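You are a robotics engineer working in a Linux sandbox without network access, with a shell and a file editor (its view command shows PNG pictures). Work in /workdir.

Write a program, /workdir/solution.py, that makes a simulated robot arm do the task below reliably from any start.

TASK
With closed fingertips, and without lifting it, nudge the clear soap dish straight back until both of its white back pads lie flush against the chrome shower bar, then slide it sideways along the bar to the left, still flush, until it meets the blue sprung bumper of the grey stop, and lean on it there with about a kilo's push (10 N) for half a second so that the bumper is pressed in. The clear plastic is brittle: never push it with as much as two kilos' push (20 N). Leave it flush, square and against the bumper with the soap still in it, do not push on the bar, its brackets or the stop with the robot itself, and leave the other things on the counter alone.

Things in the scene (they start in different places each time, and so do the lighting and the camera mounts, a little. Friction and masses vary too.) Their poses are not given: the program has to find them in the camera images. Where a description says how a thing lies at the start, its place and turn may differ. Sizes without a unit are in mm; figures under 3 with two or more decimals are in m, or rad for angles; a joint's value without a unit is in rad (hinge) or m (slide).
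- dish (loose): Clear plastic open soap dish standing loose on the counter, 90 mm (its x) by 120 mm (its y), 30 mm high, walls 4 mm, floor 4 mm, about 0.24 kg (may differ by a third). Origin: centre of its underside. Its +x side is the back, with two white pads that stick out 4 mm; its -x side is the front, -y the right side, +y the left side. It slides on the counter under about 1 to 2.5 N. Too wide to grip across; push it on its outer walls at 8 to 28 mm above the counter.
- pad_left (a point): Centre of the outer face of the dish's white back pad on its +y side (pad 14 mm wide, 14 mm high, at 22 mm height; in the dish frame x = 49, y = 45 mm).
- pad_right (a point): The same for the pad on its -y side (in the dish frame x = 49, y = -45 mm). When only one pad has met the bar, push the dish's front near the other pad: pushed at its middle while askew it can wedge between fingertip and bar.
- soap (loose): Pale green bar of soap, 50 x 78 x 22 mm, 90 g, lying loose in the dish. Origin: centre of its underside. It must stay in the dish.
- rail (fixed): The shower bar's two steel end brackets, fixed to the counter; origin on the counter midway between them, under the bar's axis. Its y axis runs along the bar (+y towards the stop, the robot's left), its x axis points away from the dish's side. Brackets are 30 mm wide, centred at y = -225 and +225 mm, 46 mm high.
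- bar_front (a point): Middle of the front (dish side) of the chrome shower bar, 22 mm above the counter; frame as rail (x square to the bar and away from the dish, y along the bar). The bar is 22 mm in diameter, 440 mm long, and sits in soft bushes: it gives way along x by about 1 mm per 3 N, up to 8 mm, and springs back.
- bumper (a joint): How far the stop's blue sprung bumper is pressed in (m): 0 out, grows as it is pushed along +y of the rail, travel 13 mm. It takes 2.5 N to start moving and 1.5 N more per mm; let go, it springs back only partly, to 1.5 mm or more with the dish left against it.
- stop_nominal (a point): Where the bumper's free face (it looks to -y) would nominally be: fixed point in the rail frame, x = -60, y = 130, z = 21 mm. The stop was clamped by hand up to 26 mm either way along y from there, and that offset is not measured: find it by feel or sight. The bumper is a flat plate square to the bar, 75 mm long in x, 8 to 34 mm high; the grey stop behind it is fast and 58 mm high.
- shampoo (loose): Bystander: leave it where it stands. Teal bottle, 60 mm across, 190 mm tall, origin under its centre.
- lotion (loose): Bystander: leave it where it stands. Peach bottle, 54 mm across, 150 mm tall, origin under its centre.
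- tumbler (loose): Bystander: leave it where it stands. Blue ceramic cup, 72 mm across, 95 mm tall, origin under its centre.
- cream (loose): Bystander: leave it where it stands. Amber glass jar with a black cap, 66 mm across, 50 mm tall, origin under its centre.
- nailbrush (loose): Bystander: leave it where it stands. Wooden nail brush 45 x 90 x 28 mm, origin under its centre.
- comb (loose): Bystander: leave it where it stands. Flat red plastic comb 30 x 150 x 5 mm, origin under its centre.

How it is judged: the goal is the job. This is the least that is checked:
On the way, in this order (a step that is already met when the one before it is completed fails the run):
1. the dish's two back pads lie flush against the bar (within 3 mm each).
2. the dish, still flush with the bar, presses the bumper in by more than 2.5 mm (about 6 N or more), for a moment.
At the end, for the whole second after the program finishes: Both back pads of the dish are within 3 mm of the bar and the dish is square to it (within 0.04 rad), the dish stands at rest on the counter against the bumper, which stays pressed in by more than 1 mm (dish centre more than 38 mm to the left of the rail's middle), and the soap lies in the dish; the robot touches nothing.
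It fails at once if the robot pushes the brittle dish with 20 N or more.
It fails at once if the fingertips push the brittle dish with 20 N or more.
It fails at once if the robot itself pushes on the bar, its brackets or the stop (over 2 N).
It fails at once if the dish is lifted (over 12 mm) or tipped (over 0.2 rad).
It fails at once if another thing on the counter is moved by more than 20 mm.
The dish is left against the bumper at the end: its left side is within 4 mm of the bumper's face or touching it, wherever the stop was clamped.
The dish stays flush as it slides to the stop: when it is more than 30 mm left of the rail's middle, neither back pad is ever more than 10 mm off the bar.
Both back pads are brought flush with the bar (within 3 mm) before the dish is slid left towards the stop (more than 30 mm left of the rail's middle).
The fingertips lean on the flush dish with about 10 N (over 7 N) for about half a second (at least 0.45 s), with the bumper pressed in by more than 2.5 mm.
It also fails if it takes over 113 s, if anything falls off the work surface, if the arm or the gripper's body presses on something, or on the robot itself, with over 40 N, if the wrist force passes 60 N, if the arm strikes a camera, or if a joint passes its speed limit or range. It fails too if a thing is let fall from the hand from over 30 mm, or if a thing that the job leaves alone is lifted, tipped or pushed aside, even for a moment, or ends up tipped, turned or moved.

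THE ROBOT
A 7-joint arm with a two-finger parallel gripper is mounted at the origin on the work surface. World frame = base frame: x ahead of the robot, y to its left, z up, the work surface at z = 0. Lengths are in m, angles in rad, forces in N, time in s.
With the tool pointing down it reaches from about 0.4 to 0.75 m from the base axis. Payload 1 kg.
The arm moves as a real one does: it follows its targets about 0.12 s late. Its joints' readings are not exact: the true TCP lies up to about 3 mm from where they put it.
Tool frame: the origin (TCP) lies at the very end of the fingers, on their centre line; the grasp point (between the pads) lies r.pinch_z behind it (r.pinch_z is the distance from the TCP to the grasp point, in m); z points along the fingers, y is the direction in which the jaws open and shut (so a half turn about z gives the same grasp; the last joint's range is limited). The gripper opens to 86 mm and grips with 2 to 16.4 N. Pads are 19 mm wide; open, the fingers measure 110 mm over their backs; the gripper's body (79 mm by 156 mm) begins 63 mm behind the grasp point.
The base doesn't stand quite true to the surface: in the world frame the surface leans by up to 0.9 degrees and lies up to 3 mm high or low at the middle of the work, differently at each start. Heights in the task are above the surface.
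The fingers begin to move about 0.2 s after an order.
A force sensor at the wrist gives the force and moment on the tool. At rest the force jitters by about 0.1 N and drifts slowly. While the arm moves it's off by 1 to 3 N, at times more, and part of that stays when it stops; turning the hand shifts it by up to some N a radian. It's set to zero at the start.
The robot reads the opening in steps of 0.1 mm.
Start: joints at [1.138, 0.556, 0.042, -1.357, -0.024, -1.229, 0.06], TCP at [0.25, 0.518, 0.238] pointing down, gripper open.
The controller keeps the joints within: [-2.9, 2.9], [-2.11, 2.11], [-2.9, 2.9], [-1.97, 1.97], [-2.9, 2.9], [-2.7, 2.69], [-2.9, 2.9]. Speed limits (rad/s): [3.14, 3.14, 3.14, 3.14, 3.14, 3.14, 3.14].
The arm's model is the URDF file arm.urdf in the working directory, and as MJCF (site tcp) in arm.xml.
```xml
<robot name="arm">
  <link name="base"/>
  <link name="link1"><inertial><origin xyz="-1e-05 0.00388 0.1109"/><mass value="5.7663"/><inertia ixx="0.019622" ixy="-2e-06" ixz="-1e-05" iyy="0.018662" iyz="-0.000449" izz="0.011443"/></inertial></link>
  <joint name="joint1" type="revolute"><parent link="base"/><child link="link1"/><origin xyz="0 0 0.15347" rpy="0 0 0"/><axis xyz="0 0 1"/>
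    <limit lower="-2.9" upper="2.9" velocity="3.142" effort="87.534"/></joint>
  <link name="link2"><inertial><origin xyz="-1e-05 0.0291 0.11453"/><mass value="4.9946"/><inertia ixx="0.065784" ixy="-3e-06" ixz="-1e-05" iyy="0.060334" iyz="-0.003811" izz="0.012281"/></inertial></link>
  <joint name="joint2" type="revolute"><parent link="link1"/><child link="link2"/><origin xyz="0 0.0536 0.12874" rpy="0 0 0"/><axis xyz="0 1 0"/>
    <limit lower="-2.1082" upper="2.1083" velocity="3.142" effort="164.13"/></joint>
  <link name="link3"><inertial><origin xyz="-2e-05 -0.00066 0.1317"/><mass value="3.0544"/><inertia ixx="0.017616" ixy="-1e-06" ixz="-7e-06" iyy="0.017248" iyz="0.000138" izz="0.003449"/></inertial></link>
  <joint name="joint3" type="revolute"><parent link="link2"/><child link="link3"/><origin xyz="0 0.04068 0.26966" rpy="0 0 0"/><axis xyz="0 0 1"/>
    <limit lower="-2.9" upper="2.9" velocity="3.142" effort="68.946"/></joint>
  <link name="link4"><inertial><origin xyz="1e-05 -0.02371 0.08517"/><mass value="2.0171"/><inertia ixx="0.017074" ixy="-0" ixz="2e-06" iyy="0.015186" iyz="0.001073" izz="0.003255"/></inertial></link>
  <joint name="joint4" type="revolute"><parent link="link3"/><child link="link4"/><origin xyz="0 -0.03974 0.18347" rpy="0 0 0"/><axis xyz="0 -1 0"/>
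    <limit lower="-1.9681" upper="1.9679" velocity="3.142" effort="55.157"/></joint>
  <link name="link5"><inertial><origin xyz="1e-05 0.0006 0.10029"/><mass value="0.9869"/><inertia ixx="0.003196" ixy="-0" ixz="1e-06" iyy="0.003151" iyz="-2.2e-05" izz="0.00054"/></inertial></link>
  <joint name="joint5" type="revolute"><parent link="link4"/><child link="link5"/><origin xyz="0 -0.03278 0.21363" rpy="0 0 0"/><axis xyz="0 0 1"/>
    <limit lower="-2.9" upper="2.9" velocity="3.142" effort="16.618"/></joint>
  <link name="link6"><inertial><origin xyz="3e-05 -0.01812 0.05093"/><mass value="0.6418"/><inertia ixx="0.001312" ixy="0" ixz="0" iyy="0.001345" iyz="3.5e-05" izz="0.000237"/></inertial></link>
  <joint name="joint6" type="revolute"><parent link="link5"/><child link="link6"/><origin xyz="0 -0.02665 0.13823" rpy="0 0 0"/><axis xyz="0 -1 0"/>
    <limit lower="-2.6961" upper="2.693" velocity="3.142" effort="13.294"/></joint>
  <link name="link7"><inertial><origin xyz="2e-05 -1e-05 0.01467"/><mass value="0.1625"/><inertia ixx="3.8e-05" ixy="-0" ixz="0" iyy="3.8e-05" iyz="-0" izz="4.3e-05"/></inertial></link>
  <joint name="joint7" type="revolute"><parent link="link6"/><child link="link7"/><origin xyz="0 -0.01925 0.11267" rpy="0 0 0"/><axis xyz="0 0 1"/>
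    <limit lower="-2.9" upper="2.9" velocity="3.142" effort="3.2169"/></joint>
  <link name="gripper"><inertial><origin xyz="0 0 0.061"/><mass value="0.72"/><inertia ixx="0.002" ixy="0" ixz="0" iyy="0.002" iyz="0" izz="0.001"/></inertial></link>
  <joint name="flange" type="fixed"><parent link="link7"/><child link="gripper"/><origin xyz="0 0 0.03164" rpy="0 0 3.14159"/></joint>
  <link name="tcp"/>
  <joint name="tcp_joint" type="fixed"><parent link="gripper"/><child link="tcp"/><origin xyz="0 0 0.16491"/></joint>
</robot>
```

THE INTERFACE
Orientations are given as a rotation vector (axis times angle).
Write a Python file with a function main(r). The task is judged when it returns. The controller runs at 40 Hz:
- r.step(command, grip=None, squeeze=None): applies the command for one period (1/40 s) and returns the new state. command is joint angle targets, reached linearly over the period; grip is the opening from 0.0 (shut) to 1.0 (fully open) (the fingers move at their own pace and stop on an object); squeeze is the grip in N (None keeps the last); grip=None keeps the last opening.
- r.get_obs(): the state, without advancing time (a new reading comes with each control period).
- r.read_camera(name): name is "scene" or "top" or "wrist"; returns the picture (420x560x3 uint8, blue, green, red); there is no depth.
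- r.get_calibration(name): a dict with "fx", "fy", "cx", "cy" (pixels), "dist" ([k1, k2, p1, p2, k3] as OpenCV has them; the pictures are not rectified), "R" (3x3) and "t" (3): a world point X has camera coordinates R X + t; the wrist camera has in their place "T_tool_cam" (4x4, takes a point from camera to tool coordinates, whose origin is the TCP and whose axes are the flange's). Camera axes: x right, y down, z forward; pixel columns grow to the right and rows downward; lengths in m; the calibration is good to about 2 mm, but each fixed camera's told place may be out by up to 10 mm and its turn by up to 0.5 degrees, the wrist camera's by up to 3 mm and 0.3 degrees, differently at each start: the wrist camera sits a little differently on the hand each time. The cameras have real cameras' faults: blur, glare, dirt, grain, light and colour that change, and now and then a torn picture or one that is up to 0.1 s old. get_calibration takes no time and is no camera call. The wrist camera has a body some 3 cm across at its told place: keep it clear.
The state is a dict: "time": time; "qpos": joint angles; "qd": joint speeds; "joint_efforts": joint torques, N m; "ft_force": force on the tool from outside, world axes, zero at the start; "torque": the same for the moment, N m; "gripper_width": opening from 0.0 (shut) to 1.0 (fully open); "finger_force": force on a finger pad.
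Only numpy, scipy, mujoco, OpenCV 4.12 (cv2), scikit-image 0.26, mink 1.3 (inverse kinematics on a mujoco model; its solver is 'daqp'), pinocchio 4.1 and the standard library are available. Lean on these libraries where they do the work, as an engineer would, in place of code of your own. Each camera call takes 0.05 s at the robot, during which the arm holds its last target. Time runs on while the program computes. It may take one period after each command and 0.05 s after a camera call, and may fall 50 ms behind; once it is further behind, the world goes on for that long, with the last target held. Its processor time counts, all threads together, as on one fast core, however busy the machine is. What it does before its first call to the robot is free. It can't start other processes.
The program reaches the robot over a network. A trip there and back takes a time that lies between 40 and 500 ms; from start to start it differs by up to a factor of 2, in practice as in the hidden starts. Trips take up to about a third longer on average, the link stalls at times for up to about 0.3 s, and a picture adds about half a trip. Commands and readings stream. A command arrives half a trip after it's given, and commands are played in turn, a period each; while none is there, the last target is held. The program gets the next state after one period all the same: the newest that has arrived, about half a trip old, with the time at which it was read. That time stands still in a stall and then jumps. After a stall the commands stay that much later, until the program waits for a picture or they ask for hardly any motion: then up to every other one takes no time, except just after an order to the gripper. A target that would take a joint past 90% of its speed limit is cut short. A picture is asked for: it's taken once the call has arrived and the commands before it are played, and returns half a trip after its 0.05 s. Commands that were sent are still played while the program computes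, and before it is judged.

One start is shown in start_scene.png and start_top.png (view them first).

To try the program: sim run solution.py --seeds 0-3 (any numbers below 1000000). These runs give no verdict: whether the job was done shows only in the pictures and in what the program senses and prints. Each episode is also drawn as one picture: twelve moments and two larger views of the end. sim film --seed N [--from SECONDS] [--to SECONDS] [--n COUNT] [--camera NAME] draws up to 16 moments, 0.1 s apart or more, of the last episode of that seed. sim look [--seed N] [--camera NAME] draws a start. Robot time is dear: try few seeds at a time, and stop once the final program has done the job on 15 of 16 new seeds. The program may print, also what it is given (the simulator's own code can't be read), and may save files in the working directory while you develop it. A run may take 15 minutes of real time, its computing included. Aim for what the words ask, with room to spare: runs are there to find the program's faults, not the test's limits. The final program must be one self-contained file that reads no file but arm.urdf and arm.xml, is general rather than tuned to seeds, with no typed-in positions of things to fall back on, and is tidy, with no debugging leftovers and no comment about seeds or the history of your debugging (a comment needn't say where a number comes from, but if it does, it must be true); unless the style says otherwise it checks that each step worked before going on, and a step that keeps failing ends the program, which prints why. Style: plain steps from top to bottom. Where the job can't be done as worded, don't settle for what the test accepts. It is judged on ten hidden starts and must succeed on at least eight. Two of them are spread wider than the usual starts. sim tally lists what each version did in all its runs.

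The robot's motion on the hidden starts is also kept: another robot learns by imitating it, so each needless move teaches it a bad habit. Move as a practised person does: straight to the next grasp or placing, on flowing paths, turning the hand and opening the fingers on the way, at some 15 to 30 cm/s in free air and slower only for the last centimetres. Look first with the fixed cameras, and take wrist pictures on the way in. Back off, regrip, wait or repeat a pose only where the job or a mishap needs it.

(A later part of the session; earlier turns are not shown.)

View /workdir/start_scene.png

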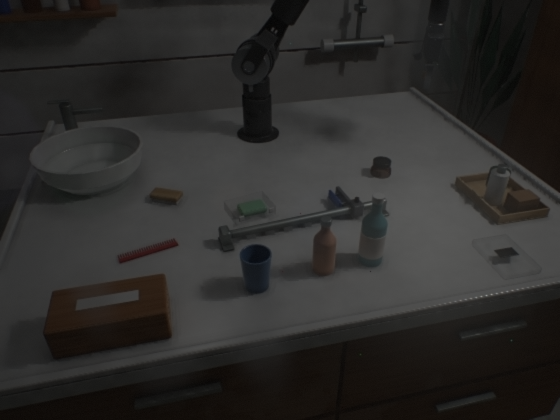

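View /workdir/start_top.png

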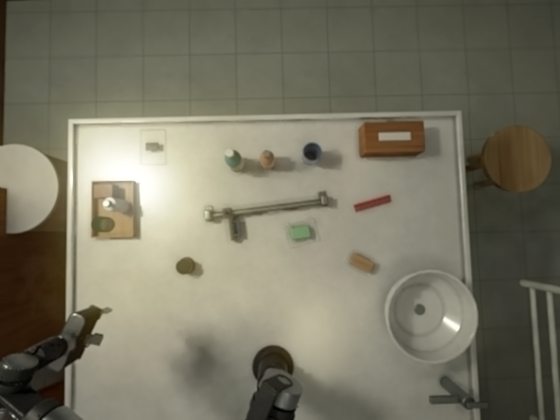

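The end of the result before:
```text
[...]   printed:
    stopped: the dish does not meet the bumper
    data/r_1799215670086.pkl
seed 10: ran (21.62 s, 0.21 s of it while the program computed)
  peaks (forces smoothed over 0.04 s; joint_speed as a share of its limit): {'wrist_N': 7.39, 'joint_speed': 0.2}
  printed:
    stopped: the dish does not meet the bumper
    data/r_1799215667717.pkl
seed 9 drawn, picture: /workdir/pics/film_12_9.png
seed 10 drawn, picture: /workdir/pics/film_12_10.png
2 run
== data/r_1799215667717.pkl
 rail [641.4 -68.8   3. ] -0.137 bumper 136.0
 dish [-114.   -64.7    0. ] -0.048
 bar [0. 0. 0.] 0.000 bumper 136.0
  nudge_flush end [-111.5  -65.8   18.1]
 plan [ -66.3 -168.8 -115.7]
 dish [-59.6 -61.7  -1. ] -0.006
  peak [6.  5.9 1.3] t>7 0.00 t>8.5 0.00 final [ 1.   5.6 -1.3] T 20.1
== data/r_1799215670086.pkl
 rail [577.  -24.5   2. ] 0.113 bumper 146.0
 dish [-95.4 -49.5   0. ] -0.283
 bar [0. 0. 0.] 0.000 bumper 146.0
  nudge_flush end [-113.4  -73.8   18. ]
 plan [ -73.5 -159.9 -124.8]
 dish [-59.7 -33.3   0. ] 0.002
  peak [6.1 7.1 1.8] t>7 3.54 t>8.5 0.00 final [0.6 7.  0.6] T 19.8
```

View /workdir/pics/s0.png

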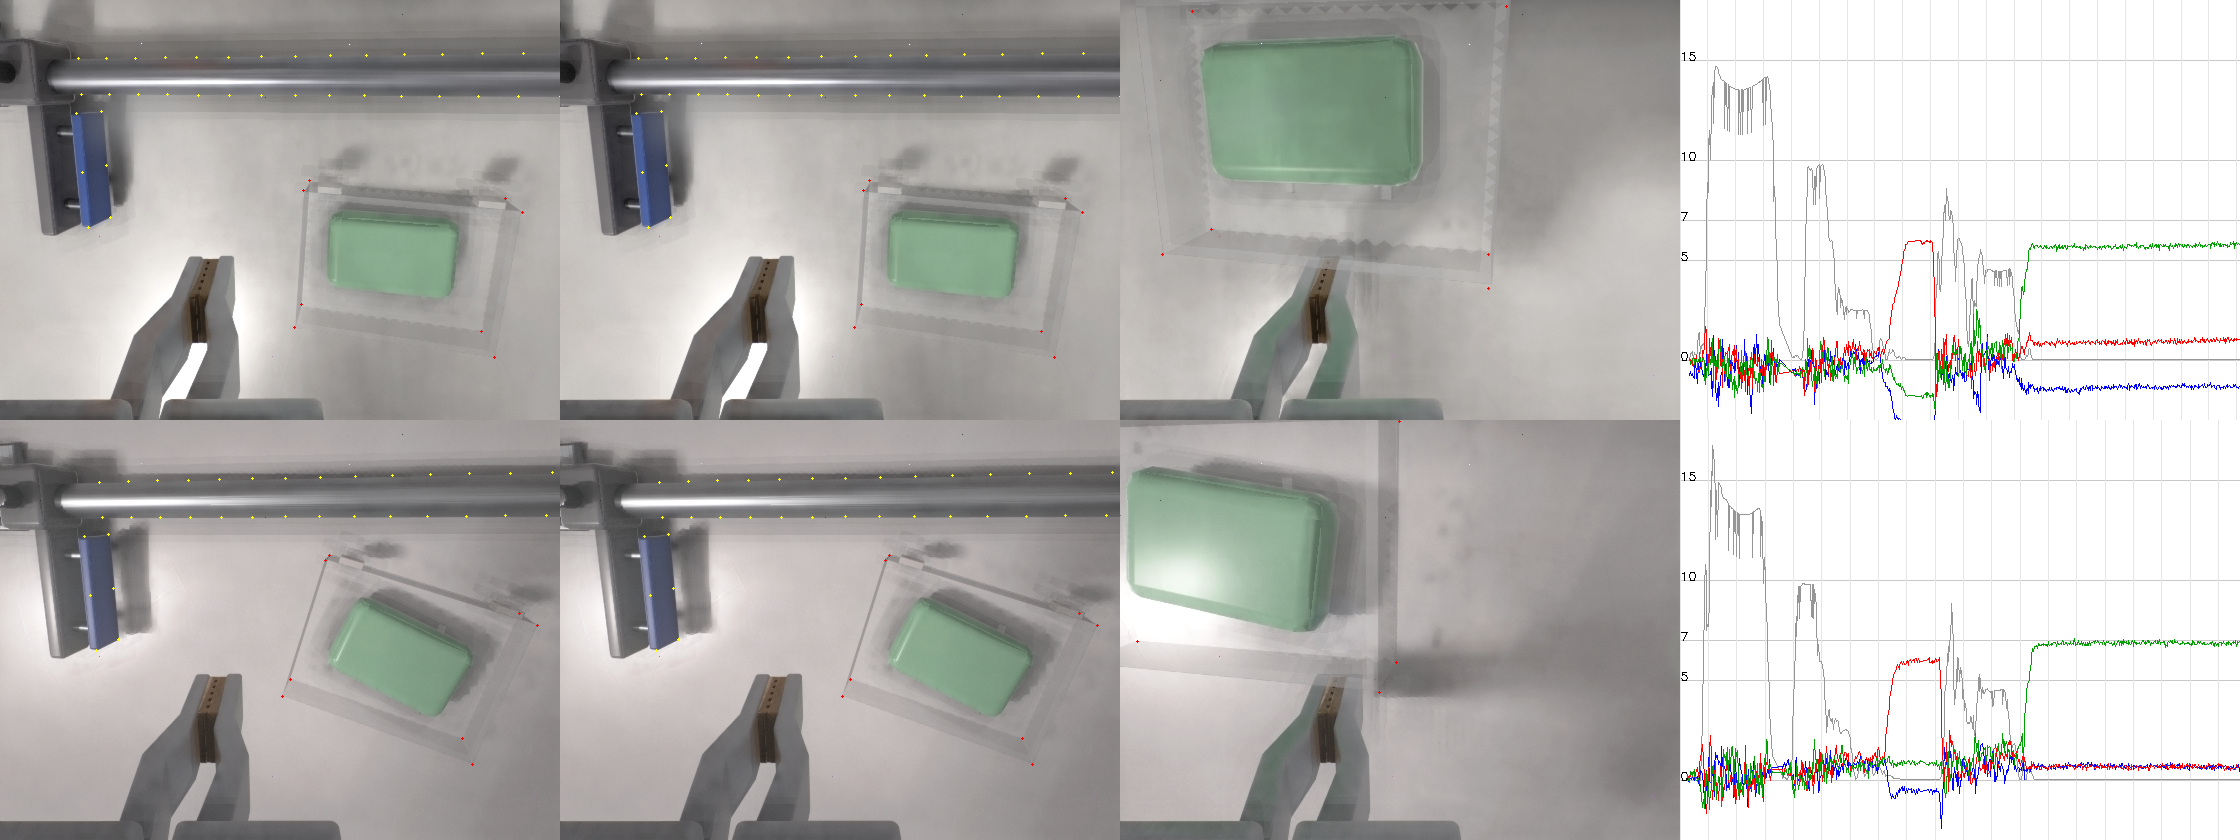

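```bash
cd /workdir; python3 dev/show.py 2 v | awk '$1+0<470' | cut -c1-110 | awk '$1+0==0 || $1+0>150'
```

```text
== data/r_1799215667717.pkl
 rail [641.4 -68.8   3. ] -0.137 bumper 136.0
 dish [-114.   -64.7    0. ] -0.048
 bar [0. 0. 0.] 0.000 bumper 136.0
  nudge_flush end [-111.5  -65.8   18.1]
 plan [ -66.3 -168.8 -115.7]
 dish [-59.6 -61.7  -1. ] -0.006
  peak [6.  5.9 1.3] t>7 0.00 t>8.5 0.00 final [ 1.   5.6 -1.3] T 20.1
152 4.57 [-130.9  -27.4   92.9] [-86.2   4.  125.6] [-0.3  0.2 -1. ]
154 4.62 [-137.7  -32.2   87.6] [-92.6  -1.  120.5] [-1.2  0.2  0. ]
156 4.67 [-144.5  -36.9   82.4] [-99.2  -6.1 115.7] [-0.   0.7 -0.5]
158 4.72 [-151.3  -41.6   77.2] [-105.8  -10.6  110.6] [-1.  -0.3  0.5]
160 4.77 [-158.1  -46.4   72. ] [-112.5  -15.   105.5] [ 0.6 -1.3 -0.1]
162 4.82 [-164.9  -51.1   66.8] [-119.   -19.7  101. ] [-1.2 -0.6 -1. ]
164 4.87 [-171.6  -55.8   61.5] [-125.4  -24.6   96.6] [-0.9 -1.6 -1. ]
166 4.92 [-177.7  -60.    56.2] [-132.   -29.4   91.7] [-0.1 -0.8 -1.4]
168 4.97 [-182.2  -63.3   50.8] [-138.7  -34.    86.4] [-0.6 -0.8 -0.3]
170 5.02 [-184.6  -65.3   45.1] [-145.5  -38.7   81.2] [ 0.3  0.  -0.6]
172 5.07 [-185.2  -66.1   39.3] [-152.1  -43.5   76. ] [-1.1  0.7 -0.3]
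174 5.12 [-184.7  -66.3   33.4] [-158.8  -48.3   70.8] [0.3 0.3 0.5]
176 5.17 [-183.9  -66.3   27.8] [-165.5  -53.    65.6] [ 0.8 -0.2 -0.5]
178 5.22 [-182.8  -66.3   23.1] [-171.6  -57.6   60.4] [ 0.  -0.1 -0.7]
180 5.27 [-181.2  -66.3   20. ] [-176.6  -61.5   55.1] [ 0.2  0.1 -0.5]
182 5.32 [-179.1  -66.3   18.5] [-179.8  -64.2   49.5] [-0.7  0.6 -0.8]
184 5.37 [-176.8  -66.3   18. ] [-181.3  -65.6   43.8] [-0.2 -0.2  0. ]
186 5.42 [-174.3  -66.3   18. ] [-181.4  -65.9   37.9] [-1.  -0.6  0.4]
188 5.47 [-171.8  -66.3   18. ] [-181.1  -65.9   31.9] [-0.3  0.2 -0.6]
190 5.52 [-169.3  -66.3   18. ] [-181.2  -65.9   26.4] [-0.7 -1.1 -0.2]
192 5.57 [-166.8  -66.3   18. ] [-181.8  -65.9   21.9] [ 0.1 -0.6 -0.4]
194 5.62 [-164.3  -66.3   18. ] [-182.3  -66.2   19. ] [ 0.9 -0.7 -0.3]
196 5.67 [-161.8  -66.3   18. ] [-180.1  -66.8   17.7] [ 0.2 -0.7 -0.2]
198 5.72 [-159.3  -66.3   18. ] [-176.6  -66.9   17.6] [-0.4  0.  -0.6]
200 5.77 [-156.8  -66.3   18. ] [-173.4  -66.4   17.8] [ 0.1 -0.6 -0.5]
202 5.82 [-154.3  -66.3   18. ] [-170.3  -65.9   17.9] [-0.2 -0.3 -0.2]
204 5.87 [-151.8  -66.3   18. ] [-167.6  -65.7   18. ] [ 0.2 -0.6  0.2]
206 5.92 [-149.3  -66.3   18. ] [-165.5  -65.6   18. ] [ 0.6 -1.1 -0.7]
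208 5.97 [-146.8  -66.3   18. ] [-162.8  -66.1   18. ] [ 0.8 -0.9 -0.5]
210 6.02 [-144.3  -66.3   18. ] [-160.2  -66.3   18. ] [ 0.5 -0.8 -0.2]
212 6.07 [-141.8  -66.3   18. ] [-157.8  -66.2   18. ] [ 0.9 -0.6 -0.2]
214 6.12 [-139.3  -66.3   18. ] [-155.4  -66.2   17.9] [ 0.7 -0.1  0.3]
216 6.17 [-136.8  -66.3   18. ] [-152.8  -66.3   17.9] [0.4 0.2 0.1]
218 6.22 [-134.3  -66.3   18. ] [-150.3  -66.3   17.9] [ 1.  -0.1  0.4]
220 6.27 [-131.8  -66.3   18. ] [-147.9  -66.3   17.9] [0.5 0.1 0.3]
222 6.32 [-129.3  -66.3   18. ] [-145.4  -66.3   17.9] [-0.2 -0.1  0.8]
224 6.36 [-126.8  -66.3   18. ] [-143.3  -66.3   17.9] [ 0.3 -0.7  0.5]
226 6.42 [-124.3  -66.3   18. ] [-140.4  -66.3   17.9] [ 0.5 -0.4  0.4]
228 6.47 [-121.9  -66.3   18. ] [-137.9  -66.3   17.9] [ 0.6 -0.3 -0.7]
230 6.52 [-119.9  -66.3   18. ] [-135.4  -66.3   17.9] [ 0.3 -0.4  0. ]
232 6.58 [-118.6  -66.3   18. ] [-132.5  -66.3   17.9] [ 0.5 -0.4  0.3]
234 6.62 [-117.9  -66.3   18. ] [-130.4  -66.3   17.9] [ 0.5 -0.5 -0.1]
236 6.67 [-117.7  -66.3   18. ] [-127.9  -66.3   17.9] [0.3 0.3 0.3]
238 6.72 [-117.7  -66.3   18. ] [-125.4  -66.3   17.9] [ 0.2 -0.4 -0.3]
240 6.77 [-117.7  -66.3   18. ] [-123.   -66.3   17.9] [ 0.5 -0.2 -0.1]
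242 6.82 [-117.7  -66.3   18. ] [-120.9  -66.3   17.9] [ 0.1 -0.4 -0.1]
244 6.87 [-117.   -66.3   18. ] [-119.3  -66.3   17.9] [ 0.4 -0.4 -0.2]
246 6.92 [-116.   -66.3   18. ] [-118.3  -66.3   17.9] [ 0.1 -0.6 -0.1]
248 6.97 [-115.   -66.3   18. ] [-118.1  -66.3   17.9] [ 0.2 -0.4  0.2]
250 7.01 [-114.4  -66.3   18. ] [-118.   -66.3   17.9] [ 0.3 -0.5  0.2]
252 7.06 [-114.3  -66.3   18. ] [-118.   -66.3   17.9] [ 0.3 -0.4  0.2]
254 7.12 [-114.2  -66.3   18. ] [-117.9  -66.3   18. ] [ 0.6 -0.3  0.2]
256 7.16 [-114.1  -66.3   18. ] [-117.5  -66.3   18.1] [ 0.5 -0.3  0.4]
258 7.22 [-113.7  -66.3   18. ] [-116.4  -66.3   18.2] [ 0.2 -0.2  0.2]
260 7.27 [-112.7  -66.3   18. ] [-115.4  -66.3   18.1] [ 0.4  0.  -0.7]
262 7.32 [-111.7  -66.3   18. ] [-114.7  -66.3   18.1] [ 0.3 -0.4 -1.1]
264 7.37 [-111.1  -66.3   18. ] [-114.4  -66.3   18.1] [ 0.6 -0.5 -1.1]
266 7.42 [-110.8  -66.3   18. ] [-114.4  -66.3   18.1] [ 0.9 -0.4 -1.3]
268 7.47 [-110.8  -66.3   18. ] [-114.4  -66.3   18.1] [ 1.  -0.7 -1.3]
270 7.52 [-110.7  -66.3   18. ] [-114.   -66.3   18.1] [ 1.1 -0.2 -1.6]
272 7.56 [-110.4  -66.3   18. ] [-113.7  -66.2   18.1] [ 1.9 -0.3 -1.6]
274 7.62 [-110.2  -66.3   18. ] [-113.2  -66.    18.1] [ 2.6 -0.7 -2.1]
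276 7.67 [-110.1  -66.3   18. ] [-112.7  -65.9   18.1] [ 2.8 -1.  -2.6]
278 7.72 [-109.8  -66.3   18. ] [-112.4  -65.8   18.1] [ 3.1 -1.  -2.9]
280 7.77 [-109.6  -66.3   18. ] [-112.3  -65.7   18.1] [ 3.4 -1.2 -2.8]
282 7.82 [-109.5  -66.3   18. ] [-112.2  -65.7   18.1] [ 3.5 -1.2 -2.9]
284 7.87 [-109.5  -66.3   18. ] [-112.   -65.7   18.1] [ 3.8 -1.2 -2.9]
286 7.92 [-109.4  -66.3   18. ] [-111.9  -65.7   18.1] [ 4.2 -1.2 -3.4]
288 7.97 [-109.4  -66.3   18. ] [-111.8  -65.7   18.1] [ 5.  -1.3 -3.6]
290 8.02 [-109.4  -66.3   18. ] [-111.7  -65.7   18.1] [ 5.2 -1.5 -3.8]
292 8.07 [-109.4  -66.3   18. ] [-111.6  -65.8   18.1] [ 5.5 -1.5 -4. ]
294 8.12 [-109.4  -66.3   18. ] [-111.5  -65.8   18.1] [ 5.8 -1.8 -4.4]
296 8.17 [-109.4  -66.3   18. ] [-111.5  -65.8   18.1] [ 5.8 -1.8 -4.5]
298 8.63 [-109.4  -66.3   18. ] [-111.4  -65.8   18.1] [ 6.  -1.8 -4.5]
300 8.68 [-109.5  -66.3   18. ] [-111.5  -65.8   18.1] [ 5.9 -1.8 -4.5]
302 8.73 [-109.9  -66.4   18. ] [-111.5  -65.8   18.1] [ 5.8 -1.9 -4.6]
304 8.78 [-111.2  -66.8   18. ] [-111.5  -65.8   18.1] [ 5.8 -1.7 -4.6]
306 8.84 [-113.4  -67.4   18. ] [-111.5  -65.8   18.1] [ 6.  -1.6 -4.6]
308 8.88 [-116.4  -68.2   18. ] [-111.5  -65.8   18.1] [ 6.  -1.8 -4.6]
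310 8.93 [-119.8  -69.1   18. ] [-111.5  -65.8   18.1] [ 5.9 -1.7 -4.5]
312 8.99 [-123.   -70.6   18. ] [-111.5  -65.8   18.1] [ 6.  -1.8 -4.6]
314 9.03 [-125.5  -73.3   18. ] [-111.5  -65.8   18.1] [ 5.9 -1.8 -4.6]
316 9.08 [-127.2  -77.7   18. ] [-111.5  -65.8   18.1] [ 5.8 -1.7 -4.7]
318 9.13 [-127.9  -83.8   18. ] [-111.5  -65.9   17.9] [ 3.4 -2.3 -4.4]
320 9.18 [-128.1  -91.    18. ] [-112.1  -67.3   16.8] [-0.5 -1.4 -1.1]
322 9.23 [-128.1  -98.5   18. ] [-115.   -69.2   15.2] [-1.4  0.3 -0.3]
324 9.28 [-128.1 -106.    18. ] [-120.   -70.8   15. ] [ 0.4 -1.1  0.5]
326 9.33 [-128.1 -113.5   18. ] [-123.1  -73.4   15.6] [-0.7  0.4  0.2]
328 9.38 [-128.1 -121.    18. ] [-124.9  -76.6   16.2] [ 0.1 -0.3 -0.4]
330 9.43 [-127.9 -128.3   18. ] [-125.4  -81.7   16.6] [ 0.1 -0.7 -0.6]
332 9.48 [-127.1 -134.8   18. ] [-126.2  -88.5   16.9] [-1.2  1.1  0.1]
334 9.53 [-124.9 -139.5   18. ] [-129.   -95.9   16.9] [ 0.8 -1.5 -0.3]
336 9.58 [-121.  -142.1   18. ] [-129.5 -104.2   17.7] [ 0.4 -0.1 -0. ]
338 9.63 [-115.7 -143.1   18. ] [-128.3 -112.    19.2] [-0.4 -1.4 -0.9]
340 9.68 [-109.9 -143.2   18. ] [-127.5 -119.    20.3] [-0.2 -1.4 -0.7]
342 9.73 [-103.9 -143.2   18. ] [-127.1 -126.3   21. ] [-0.8 -0.4 -1. ]
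344 9.78 [ -97.9 -143.2   18. ] [-126.7 -133.5   21.1] [ 0.2  0.7 -0.8]
346 9.83 [ -92.  -143.2   18. ] [-125.4 -139.6   20.6] [ 0.9  0.3 -1.5]
348 9.89 [ -86.7 -142.9   18. ] [-121.9 -143.5   19.9] [ 0.6  0.2 -0.4]
350 9.93 [ -82.8 -142.    18. ] [-117.8 -144.3   19.5] [ 0.5  0.5 -0.7]
352 9.98 [ -80.6 -140.4   18. ] [-112.  -143.9   19.2] [ 0.3 -0.4 -0.1]
354 10.03 [ -79.7 -138.3   18. ] [-105.9 -143.5   19.2] [ 0.4 -0.5 -0.1]
356 10.08 [ -79.6 -135.8   18. ] [-100.  -143.6   19.2] [ 0.4  0.7 -0.6]
358 10.13 [ -79.6 -133.3   18. ] [ -94.2 -143.7   19.1] [-0.4 -0.5 -0.9]
360 10.18 [ -79.6 -130.8   18. ] [ -89.  -143.6   19. ] [ 0.1 -0.  -0.9]
362 10.23 [ -79.6 -128.2   18. ] [ -84.7 -142.9   18.8] [-0.5  0.2 -1.1]
364 10.28 [ -79.5 -125.3   18. ] [ -81.9 -141.7   18.6] [-0.5 -0.5 -1. ]
366 10.33 [ -79.5 -121.9   18. ] [ -80.7 -140.9   18.4] [-0.8 -0.2 -0.5]
368 10.38 [ -79.4 -118.    18. ] [ -80.9 -140.    18.4] [-0.3 -0.1 -0.5]
370 10.43 [ -79.3 -113.6   18. ] [ -80.4 -137.9   18.5] [-0.3  0.7 -0.4]
372 10.48 [ -79.2 -109.1   18. ] [ -79.4 -134.3   18.5] [-1.2  0.4 -0.3]
374 10.53 [ -79.1 -104.6   18. ] [ -79.  -131.3   18.3] [ 0.1  1.7 -1.1]
376 10.58 [ -79.  -100.1   18. ] [ -79.  -128.7   18.2] [-0.4  0.7 -1.6]
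378 10.63 [-78.9 -95.7  18. ] [ -79.6 -126.2   17.4] [-0.4  1.5 -1.7]
380 10.68 [-78.7 -91.2  18. ] [ -80.4 -122.5   16.5] [ 0.9  2.4 -1.6]
382 10.73 [-78.6 -86.7  18. ] [ -80.6 -117.4   15.9] [-0.1  1.1 -2.2]
384 10.78 [-78.5 -82.2  18. ] [ -80.6 -112.2   15.3] [ 0.2  1.4 -2.6]
386 10.83 [-78.4 -77.7  18. ] [ -80.4 -106.8   15.4] [0.7 0.8 0.5]
388 10.88 [-78.3 -73.2  18. ] [ -80.  -101.8   15.7] [0.5 0.5 0.5]
390 10.93 [-78.2 -68.7  18. ] [-79.8 -97.9  16.1] [ 0.1 -0.5  0.3]
392 10.98 [-78.1 -64.2  18. ] [-79.4 -92.8  16.7] [-0.4 -0.4  0.4]
394 11.03 [-78.  -59.7  18. ] [-79.2 -88.4  17.1] [0.4 1.1 1.3]
396 11.08 [-77.8 -55.2  18. ] [-78.9 -83.9  17.3] [-0.   0.7 -0.2]
398 11.13 [-77.7 -50.7  18. ] [-78.7 -79.4  17.6] [-1.   0.2 -0.9]
400 11.18 [-77.6 -46.2  18. ] [-78.5 -74.9  17.7] [-0.3  0.8  0.1]
402 11.23 [-77.5 -41.7  18. ] [-78.4 -70.5  17.8] [-0.5  0.8 -0. ]
404 11.28 [-77.4 -37.2  18. ] [-78.2 -66.   17.9] [-0.1  0.8 -0.1]
406 11.33 [-77.3 -32.7  18. ] [-78.1 -61.6  17.9] [-0.   0.9 -0.6]
408 11.38 [-77.2 -28.2  18. ] [-78.1 -57.1  18. ] [0.1 0.6 0.2]
410 11.43 [-77.1 -23.7  18. ] [-78.  -52.7  18. ] [ 0.3  0.5 -0.2]
412 11.48 [-76.9 -19.2  18. ] [-78.  -48.3  18. ] [-0.   0.9 -0.1]
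414 11.53 [-76.8 -14.7  18. ] [-77.9 -43.8  18. ] [ 0.1 -0.4  0.5]
416 11.58 [-76.7 -10.4  18. ] [-77.9 -39.4  18. ] [ 0.   1.  -0.5]
418 11.63 [-76.6  -6.7  18. ] [-77.8 -34.9  18. ] [ 0.8  0.3 -0.9]
420 11.68 [-76.6  -3.6  18. ] [-77.7 -30.5  18. ] [1.3 1.2 0.1]
422 11.74 [-76.6  -1.1  18. ] [-77.5 -25.3  18.1] [ 0.8  0.7 -0.5]
424 11.78 [-76.6   1.   18. ] [-77.4 -22.3  18.1] [ 0.6  0.1 -0.7]
426 11.83 [-76.6   3.   18. ] [-77.1 -16.9  18.1] [ 1.2  0.7 -0.9]
428 11.88 [-76.6   4.8  18. ] [-76.9 -12.4  18.2] [ 0.9  0.5 -0.6]
430 11.93 [-76.6   6.2  18. ] [-76.7  -8.2  18.2] [ 0.6  0.6 -0.2]
432 11.98 [-76.6   7.   18. ] [-76.5  -4.6  18.2] [-0.1  0.  -0.4]
434 12.03 [-76.6   7.4  18. ] [-76.5  -1.8  18.2] [ 0.1 -0.1 -0.4]
436 12.08 [-76.6   7.5  18. ] [-76.5   0.1  18.2] [ 0.3  0.1 -0.9]
438 12.14 [-76.6   7.5  18. ] [-76.5   1.9  18.2] [ 0.2  0.9 -0.9]
440 12.18 [-76.6   8.2  18. ] [-76.5   3.3  18.2] [ 0.3  1.2 -0.9]
442 12.23 [-76.6   9.2  18. ] [-76.5   4.2  18.2] [ 0.5  2.8 -1.2]
444 12.28 [-76.6   9.6  18. ] [-76.5   4.3  18.2] [ 0.7  3.6 -0.9]
446 12.32 [-76.6   9.6  18. ] [-76.6   4.2  18.2] [ 0.4  3.3 -1.5]
448 12.38 [-76.6   9.6  18. ] [-76.6   4.3  18.2] [ 0.5  3.8 -1.4]
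450 12.43 [-76.6   9.6  18. ] [-76.6   4.4  18.2] [ 0.7  4.4 -1.7]
452 12.48 [-76.6   9.6  18. ] [-76.6   4.6  18.2] [ 0.9  4.5 -1.4]
454 12.53 [-76.6   9.6  18. ] [-76.6   4.9  18.2] [ 1.   5.4 -1.1]
456 12.58 [-76.6   9.6  18. ] [-76.5   5.5  18.3] [ 1.1  5.6 -1.4]
458 12.63 [-76.6   9.6  18. ] [-76.5   5.7  18.3] [ 1.   5.7 -1.3]
460 12.68 [-76.6   9.6  18. ] [-76.6   5.8  18.3] [ 0.9  5.7 -1.4]
462 12.73 [-76.6   9.6  18. ] [-76.6   5.7  18.3] [ 0.7  5.6 -1.4]
464 12.78 [-76.6   9.6  18. ] [-76.6   5.8  18.3] [ 0.9  5.7 -1.5]
466 12.84 [-76.6   9.6  18. ] [-76.6   5.8  18.3] [ 0.7  5.7 -1.4]
468 12.88 [-76.6   9.6  18. ] [-76.6   5.7  18.3] [ 0.9  5.6 -1.7]
== data/r_1799215670086.pkl
 rail [577.  -24.5   2. ] 0.113 bumper 146.0
 dish [-95.4 -49.5   0. ] -0.283
 bar [0. 0. 0.] 0.000 bumper 146.0
  nudge_flush end [-113.4  -73.8   18. ]
 plan [ -73.5 -159.9 -124.8]
 dish [-59.7 -33.3   0. ] 0.002
  peak [6.1 7.1 1.8] t>7 3.54 t>8.5 0.00 final [0.6 7.  0.6] T 19.8
152 4.41 [-154.3  -50.6   69.8] [-122.9  -20.9   95.9] [ 0.5 -0.5  0.2]
154 4.46 [-160.3  -56.5   64.8] [-128.9  -26.7   90.8] [-0.5 -0.4  0.4]
156 4.51 [-166.2  -62.1   59.7] [-134.8  -32.6   85.8] [ 0.4 -0.2  0.3]
158 4.56 [-171.2  -67.1   54.5] [-140.8  -38.4   80.7] [ 0.4 -0.3 -0.5]
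160 4.61 [-174.6  -70.7   49.1] [-146.8  -44.3   75.7] [0.4 0.3 0.2]
162 4.66 [-176.1  -72.7   43.4] [-152.7  -50.2   70.6] [0.5 0.4 0.6]
164 4.71 [-176.2  -73.4   37.6] [-158.7  -56.    65.6] [-0.7  0.6 -0.1]
166 4.76 [-175.6  -73.5   31.7] [-164.4  -61.8   60.5] [-0.1  2.   0.3]
168 4.81 [-174.7  -73.5   26.3] [-169.4  -67.    55.3] [0.4 1.  0.5]
170 4.85 [-173.4  -73.5   22. ] [-172.6  -70.5   50.9] [1.  0.9 0.5]
172 4.91 [-171.7  -73.5   19.4] [-175.   -73.6   44.6] [ 0.2  0.1 -0.5]
174 4.96 [-169.5  -73.5   18.3] [-175.4  -74.5   38.7] [1.3 0.5 0.2]
176 5.01 [-167.1  -73.5   18. ] [-174.9  -74.5   32.9] [0.6 0.8 0.9]
178 5.06 [-164.6  -73.5   18. ] [-174.6  -74.    27.3] [0.3 0.3 1. ]
180 5.11 [-162.1  -73.5   18. ] [-174.8  -73.4   22.7] [0.4 0.3 0.3]
182 5.16 [-159.6  -73.5   18. ] [-174.9  -73.    19.5] [1.6 0.6 1. ]
184 5.21 [-157.1  -73.5   18. ] [-173.   -73.8   17.9] [1.  0.4 0.5]
186 5.26 [-154.6  -73.5   18. ] [-169.8  -75.1   17.6] [0.8 1.2 1. ]
188 5.31 [-152.1  -73.5   18. ] [-166.7  -75.4   17.8] [0.3 0.9 1.5]
190 5.36 [-149.6  -73.5   18. ] [-163.8  -75.5   17.9] [-0.1  0.7  0.5]
192 5.41 [-147.1  -73.5   18. ] [-161.   -75.2   18. ] [1.  1.  0.3]
194 5.46 [-144.6  -73.5   18. ] [-158.2  -74.9   18. ] [1.  1.2 0.5]
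196 5.51 [-142.1  -73.5   18. ] [-155.2  -74.7   18. ] [1.7 0.8 0.4]
198 5.56 [-139.6  -73.5   18. ] [-152.3  -74.3   18. ] [1.1 0.7 0.5]
200 5.61 [-137.1  -73.5   18. ] [-149.4  -74.    18. ] [0.9 0.5 0.7]
202 5.66 [-134.6  -73.5   18. ] [-147.   -73.8   18. ] [1.3 1.1 0.5]
204 5.71 [-132.2  -73.5   18. ] [-144.7  -73.8   18. ] [1.  1.7 0.8]
206 5.76 [-129.9  -73.5   18. ] [-142.2  -73.7   18. ] [0.6 0.9 0.4]
208 5.81 [-128.3  -73.5   18. ] [-139.8  -73.6   18. ] [1.4 0.8 0.8]
210 5.86 [-127.3  -73.5   18. ] [-137.3  -73.5   17.9] [1.3 0.6 1.2]
212 5.91 [-126.9  -73.5   18. ] [-134.8  -73.5   17.9] [1.2 0.6 1. ]
214 5.96 [-126.8  -73.5   18. ] [-132.4  -73.5   17.9] [1.  0.4 1. ]
216 6.01 [-126.8  -73.5   18. ] [-130.2  -73.4   17.9] [0.6 0.4 0.8]
218 6.06 [-126.1  -73.5   18. ] [-128.5  -73.4   17.9] [0.6 0.6 0.7]
220 6.10 [-125.1  -73.5   18. ] [-127.6  -73.4   17.9] [0.7 0.6 0.6]
222 6.16 [-124.1  -73.5   18. ] [-127.1  -73.4   17.9] [0.9 0.6 0.8]
224 6.21 [-123.4  -73.5   18. ] [-127.   -73.4   17.9] [1.1 0.6 0.8]
226 6.25 [-123.2  -73.5   18. ] [-126.9  -73.4   17.9] [1.2 0.5 0.9]
228 6.31 [-123.   -73.5   18. ] [-126.3  -73.5   18. ] [1.3 0.7 0.7]
230 6.36 [-122.4  -73.5   18. ] [-125.3  -73.6   18. ] [1.3 0.5 1.1]
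232 6.41 [-121.5  -73.5   18. ] [-124.3  -73.7   18. ] [1.2 0.7 1.1]
234 6.46 [-120.6  -73.5   18. ] [-123.6  -73.6   18. ] [0.7 0.9 0.9]
236 6.50 [-119.8  -73.5   18. ] [-123.3  -73.5   18. ] [0.4 0.6 0.7]
238 6.56 [-119.3  -73.5   18. ] [-123.1  -73.5   18. ] [0.8 0.5 1. ]
240 6.61 [-119.1  -73.5   18. ] [-122.6  -73.5   18. ] [1.  0.5 1. ]
242 6.66 [-118.6  -73.5   18. ] [-121.7  -73.5   18. ] [1.1 0.3 0.5]
244 6.71 [-117.8  -73.5   18. ] [-120.7  -73.5   18. ] [0.7 0.7 1. ]
246 6.76 [-116.8  -73.5   18. ] [-119.8  -73.5   18. ] [0.8 0.8 1. ]
248 6.81 [-116.1  -73.5   18. ] [-119.4  -73.4   18. ] [1.2 0.8 0.6]
250 6.86 [-115.7  -73.5   18. ] [-119.1  -73.4   18. ] [1.3 0.8 0.8]
252 6.91 [-115.4  -73.5   18. ] [-118.7  -73.5   18. ] [1.2 0.9 0.8]
254 6.96 [-114.9  -73.5   18. ] [-117.9  -73.5   18. ] [1.3 1.2 0.6]
256 7.01 [-114.1  -73.5   18. ] [-117.   -73.5   18. ] [1.6 0.7 0.6]
258 7.05 [-113.3  -73.5   18. ] [-116.3  -73.5   18. ] [1.2 0.7 0.7]
260 7.11 [-112.6  -73.5   18. ] [-115.7  -73.5   18. ] [0.9 1.  1. ]
262 7.16 [-112.   -73.5   18. ] [-115.4  -73.5   18. ] [1.1 1.1 0.9]
264 7.21 [-111.6  -73.5   18. ] [-115.   -73.5   18. ] [1.  1.1 0.9]
266 7.26 [-111.2  -73.5   18. ] [-114.8  -73.5   17.9] [2.2 0.9 0.8]
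268 7.31 [-111.2  -73.5   18. ] [-114.6  -73.6   17.9] [2.9 0.9 0.3]
270 7.36 [-111.2  -73.5   18. ] [-114.4  -73.6   17.9] [ 3.5  1.2 -0.3]
272 7.41 [-111.2  -73.5   18. ] [-114.2  -73.7   17.9] [ 4.   0.9 -0.6]
274 7.45 [-111.2  -73.5   18. ] [-114.   -73.7   17.9] [ 4.5  0.7 -0.9]
276 7.50 [-111.2  -73.5   18. ] [-113.8  -73.7   17.9] [ 5.   0.9 -0.7]
278 7.55 [-111.2  -73.5   18. ] [-113.7  -73.8   17.9] [ 5.3  0.6 -0.9]
280 7.61 [-111.2  -73.5   18. ] [-113.6  -73.8   17.9] [ 5.4  0.8 -0.9]
282 7.66 [-111.2  -73.5   18. ] [-113.5  -73.8   17.9] [ 5.8  0.9 -0.8]
284 7.70 [-111.2  -73.5   18. ] [-113.5  -73.8   17.9] [ 5.7  0.8 -0.5]
286 7.76 [-111.2  -73.5   18. ] [-113.4  -73.8   18. ] [ 5.7  0.8 -0.4]
288 7.81 [-111.1  -73.5   18. ] [-113.4  -73.8   18. ] [ 5.9  1.  -0.4]
290 7.85 [-111.1  -73.5   18. ] [-113.4  -73.8   18. ] [ 5.8  0.8 -0.5]
292 7.91 [-111.1  -73.5   18. ] [-113.4  -73.8   18. ] [ 5.8  0.8 -0.3]
294 7.96 [-111.1  -73.5   18. ] [-113.4  -73.8   18. ] [ 5.8  0.8 -0.7]
296 8.01 [-111.1  -73.5   18. ] [-113.4  -73.8   18. ] [ 5.9  0.8 -0.5]
298 8.05 [-111.1  -73.5   18. ] [-113.4  -73.8   18. ] [ 5.7  1.  -0.4]
300 8.10 [-111.1  -73.5   18. ] [-113.4  -73.8   18. ] [ 6.   0.9 -0.5]
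302 8.16 [-111.1  -73.5   18. ] [-113.4  -73.8   18. ] [ 5.9  0.9 -0.4]
304 8.21 [-111.1  -73.5   18. ] [-113.4  -73.8   18. ] [ 6.   1.  -0.6]
306 8.26 [-111.1  -73.5   18. ] [-113.4  -73.8   18. ] [ 5.9  0.9 -0.6]
308 8.31 [-111.1  -73.5   18. ] [-113.4  -73.8   18. ] [ 6.1  0.7 -0.7]
310 8.36 [-111.1  -73.5   18. ] [-113.4  -73.8   18. ] [ 6.   0.8 -0.5]
312 8.41 [-111.1  -73.5   18. ] [-113.4  -73.8   18. ] [ 6.1  0.9 -0.4]
314 8.46 [-111.1  -73.5   18. ] [-113.4  -73.8   18. ] [ 5.9  0.8 -0.5]
316 8.77 [-111.1  -73.5   18. ] [-113.4  -73.8   18. ] [ 6.   0.7 -0.5]
318 8.81 [-111.2  -73.5   18. ] [-113.4  -73.8   18. ] [ 5.9  0.8 -0.6]
320 8.86 [-111.6  -73.6   18. ] [-113.4  -73.8   18. ] [ 5.9  0.9 -0.5]
322 8.91 [-112.9  -74.    18. ] [-113.4  -73.8   18. ] [ 5.8  0.9 -0.7]
324 8.97 [-115.1  -74.7   18. ] [-113.4  -73.8   18. ] [ 6.   0.8 -0.5]
326 9.02 [-118.1  -75.5   18. ] [-113.4  -73.8   18. ] [ 6.1  0.7 -0.6]
328 9.07 [-121.4  -76.7   18. ] [-113.4  -73.8   18. ] [ 6.   0.9 -0.6]
330 9.12 [-124.3  -78.6   18. ] [-113.4  -73.8   18. ] [ 6.   0.8 -0.6]
332 9.17 [-126.5  -82.1   18. ] [-113.4  -73.8   17.9] [ 5.9  0.5 -0.8]
334 9.22 [-127.7  -87.4   18. ] [-113.4  -73.9   17.8] [ 3.9  0.9 -2.4]
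336 9.27 [-128.1  -94.    18. ] [-114.   -73.7   17.4] [ 1.7  0.4 -1.2]
338 9.32 [-128.  -101.1   18. ] [-116.   -73.9   16. ] [-0.1 -0.4  1.6]
340 9.37 [-126.9 -107.3   18. ] [-120.1  -75.6   15.6] [ 0.6 -0.9  1.4]
342 9.42 [-124.4 -111.7   18. ] [-122.5  -79.9   16.1] [ 1.9 -0.3  0.9]
344 9.47 [-120.2 -114.    18. ] [-124.1  -86.1   16.3] [-0.6  1.4  1.3]
346 9.52 [-114.8 -114.7   18. ] [-127.9  -91.9   16.5] [ 2.5 -0.1  1.3]
348 9.57 [-108.9 -114.8   18. ] [-128.3  -99.5   17.9] [1.7 0.6 0.8]
350 9.62 [-102.9 -114.8   18. ] [-126.2 -107.3   19.9] [ 1.9  0.7 -0.5]
352 9.67 [ -96.9 -114.8   18. ] [-123.4 -112.5   20.6] [1.1 1.7 0.1]
354 9.71 [ -91.1 -114.7   18. ] [-120.3 -114.4   20.2] [1.1 1.5 0.3]
356 9.77 [ -86.1 -114.4   18. ] [-114.5 -115.2   19.6] [1.2 0.6 0.3]
358 9.81 [ -82.4 -113.4   18. ] [-109.5 -115.1   19.5] [0.6 1.1 0.4]
360 9.86 [ -80.5 -111.7   18. ] [-103.4 -115.3   19.5] [ 0.1  1.4 -0.7]
362 9.92 [ -79.8 -109.5   18. ] [ -97.1 -116.6   19.5] [ 0.4  0.7 -0. ]
364 9.97 [ -79.7 -107.    18. ] [ -92.1 -117.6   19.4] [0.6 0.5 1. ]
366 10.02 [ -79.7 -104.5   18. ] [ -87.5 -117.4   19.2] [0.2 0.8 1.1]
368 10.07 [ -79.7 -102.    18. ] [ -83.8 -116.    18.9] [0.5 1.  0.3]
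370 10.12 [-79.7 -99.4  18. ] [ -81.6 -113.7   18.6] [0.5 0.9 0.4]
372 10.17 [-79.6 -96.4  18. ] [ -80.8 -111.    18.4] [ 1.   0.4 -0. ]
374 10.22 [-79.6 -92.9  18. ] [ -79.8 -108.3   18.6] [ 1.1 -0.   0.5]
376 10.27 [-79.5 -88.8  18. ] [ -78.4 -105.6   18.6] [-0.1  0.8  0.4]
378 10.31 [-79.4 -84.4  18. ] [ -78.4 -103.1   18.2] [-0.1  1.1  0.5]
380 10.36 [-79.2 -80.   18. ] [ -79.4 -100.1   17.3] [0.1 0.6 1. ]
382 10.42 [-79.1 -75.5  18. ] [-80.2 -97.8  16.5] [0.2 2.3 0. ]
384 10.47 [-79. -71.  18.] [-80.8 -94.6  15.9] [0.9 1.4 0.1]
386 10.52 [-78.8 -66.5  18. ] [-81.2 -90.3  15.3] [0.9 2.  0.4]
388 10.57 [-78.7 -62.   18. ] [-80.9 -85.1  15.6] [1.1 0.6 1. ]
390 10.62 [-78.6 -57.5  18. ] [-80.1 -80.   16. ] [0.5 1.  1.7]
392 10.67 [-78.4 -53.   18. ] [-79.6 -75.4  16.5] [0.6 1.3 1.8]
394 10.72 [-78.3 -48.5  18. ] [-79.4 -71.   17. ] [0.8 1.5 1.4]
396 10.77 [-78.2 -44.   18. ] [-79.2 -66.7  17.2] [1.1 1.6 0.3]
398 10.82 [-78.  -39.5  18. ] [-79.  -62.2  17.5] [0.5 1.  1.1]
400 10.87 [-77.9 -35.   18. ] [-78.9 -57.6  17.6] [0.4 1.7 0.2]
402 10.92 [-77.8 -30.5  18. ] [-78.7 -53.2  17.8] [0.4 1.7 1. ]
404 10.97 [-77.6 -26.   18. ] [-78.5 -48.8  17.9] [1.  1.3 0.2]
406 11.01 [-77.5 -21.5  18. ] [-78.4 -45.1  17.9] [0.9 1.3 1.3]
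408 11.06 [-77.4 -17.   18. ] [-78.3 -40.6  18. ] [1.5 0.8 1.2]
410 11.12 [-77.2 -12.5  18. ] [-78.1 -35.4  18. ] [ 1.6  0.9 -0.1]
412 11.17 [-77.1  -8.   18. ] [-77.9 -30.9  18. ] [1.5 1.4 0. ]
414 11.22 [-77.   -3.5  18. ] [-77.8 -26.5  18.1] [1.  1.6 1.1]
416 11.27 [-76.8   0.6  18. ] [-77.6 -22.   18.1] [1.  1.1 0.6]
418 11.32 [-76.8   4.2  18. ] [-77.5 -17.5  18.1] [1.1 1.3 0.6]
420 11.37 [-76.7   7.1  18. ] [-77.3 -13.   18.1] [1.2 2.1 0.6]
422 11.42 [-76.7   9.5  18. ] [-77.2  -8.5  18.1] [1.1 1.8 0.5]
424 11.47 [-76.7  11.5  18. ] [-77.   -4.   18.1] [ 1.   1.9 -0.2]
426 11.51 [-76.7  13.5  18. ] [-76.8  -0.4  18.1] [1.2 1.9 0.5]
428 11.57 [-76.7  15.2  18. ] [-76.6   4.2  18.1] [1.7 1.7 0.5]
430 11.62 [-76.7  16.5  18. ] [-76.5   7.2  18.1] [2.  1.5 1. ]
432 11.67 [-76.7  17.2  18. ] [-76.5   9.4  18.1] [1.9 1.2 1.2]
434 11.71 [-76.7  17.5  18. ] [-76.5  10.9  18.1] [1.5 1.3 1.2]
436 11.77 [-76.7  17.5  18. ] [-76.6  12.9  18.1] [1.  1.5 0.9]
438 11.82 [-76.7  18.5  18. ] [-76.6  14.8  18.1] [1.3 1.  0.5]
440 11.86 [-76.7  19.5  18. ] [-76.6  16.1  18.1] [1.3 1.2 0.4]
442 11.92 [-76.7  20.5  18. ] [-76.6  17.1  18.1] [1.2 1.6 0.6]
444 11.97 [-76.7  21.5  18. ] [-76.6  17.3  18.1] [1.  1.8 0.6]
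446 12.02 [-76.7  22.5  18. ] [-76.6  17.3  18.1] [0.7 1.7 0.5]
448 12.07 [-76.7  23.3  18. ] [-76.6  17.5  18.1] [1.  2.3 0.8]
450 12.12 [-76.7  23.7  18. ] [-76.7  18.7  18.1] [1.  0.9 0.9]
452 12.17 [-76.7  24.6  18. ] [-76.7  18.8  18.1] [1.1 3.  0.5]
454 12.22 [-76.7  24.6  18. ] [-76.7  18.9  18.1] [0.6 4.  0.4]
456 12.27 [-76.7  24.6  18. ] [-76.7  19.1  18.1] [0.6 4.8 0.5]
458 12.32 [-76.7  24.6  18. ] [-76.7  19.7  18.1] [0.7 5.  0.5]
460 12.36 [-76.7  24.6  18. ] [-76.7  20.1  18.1] [0.7 5.7 0.4]
462 12.42 [-76.7  24.6  18. ] [-76.7  20.6  18.1] [0.9 6.2 0.6]
464 12.47 [-76.7  24.6  18. ] [-76.7  20.8  18.1] [0.9 6.4 0.8]
466 12.52 [-76.7  24.6  18. ] [-76.7  20.8  18.1] [0.6 6.7 0.7]
468 12.57 [-76.7  24.6  18. ] [-76.7  20.8  18.1] [0.7 6.7 0.5]
```

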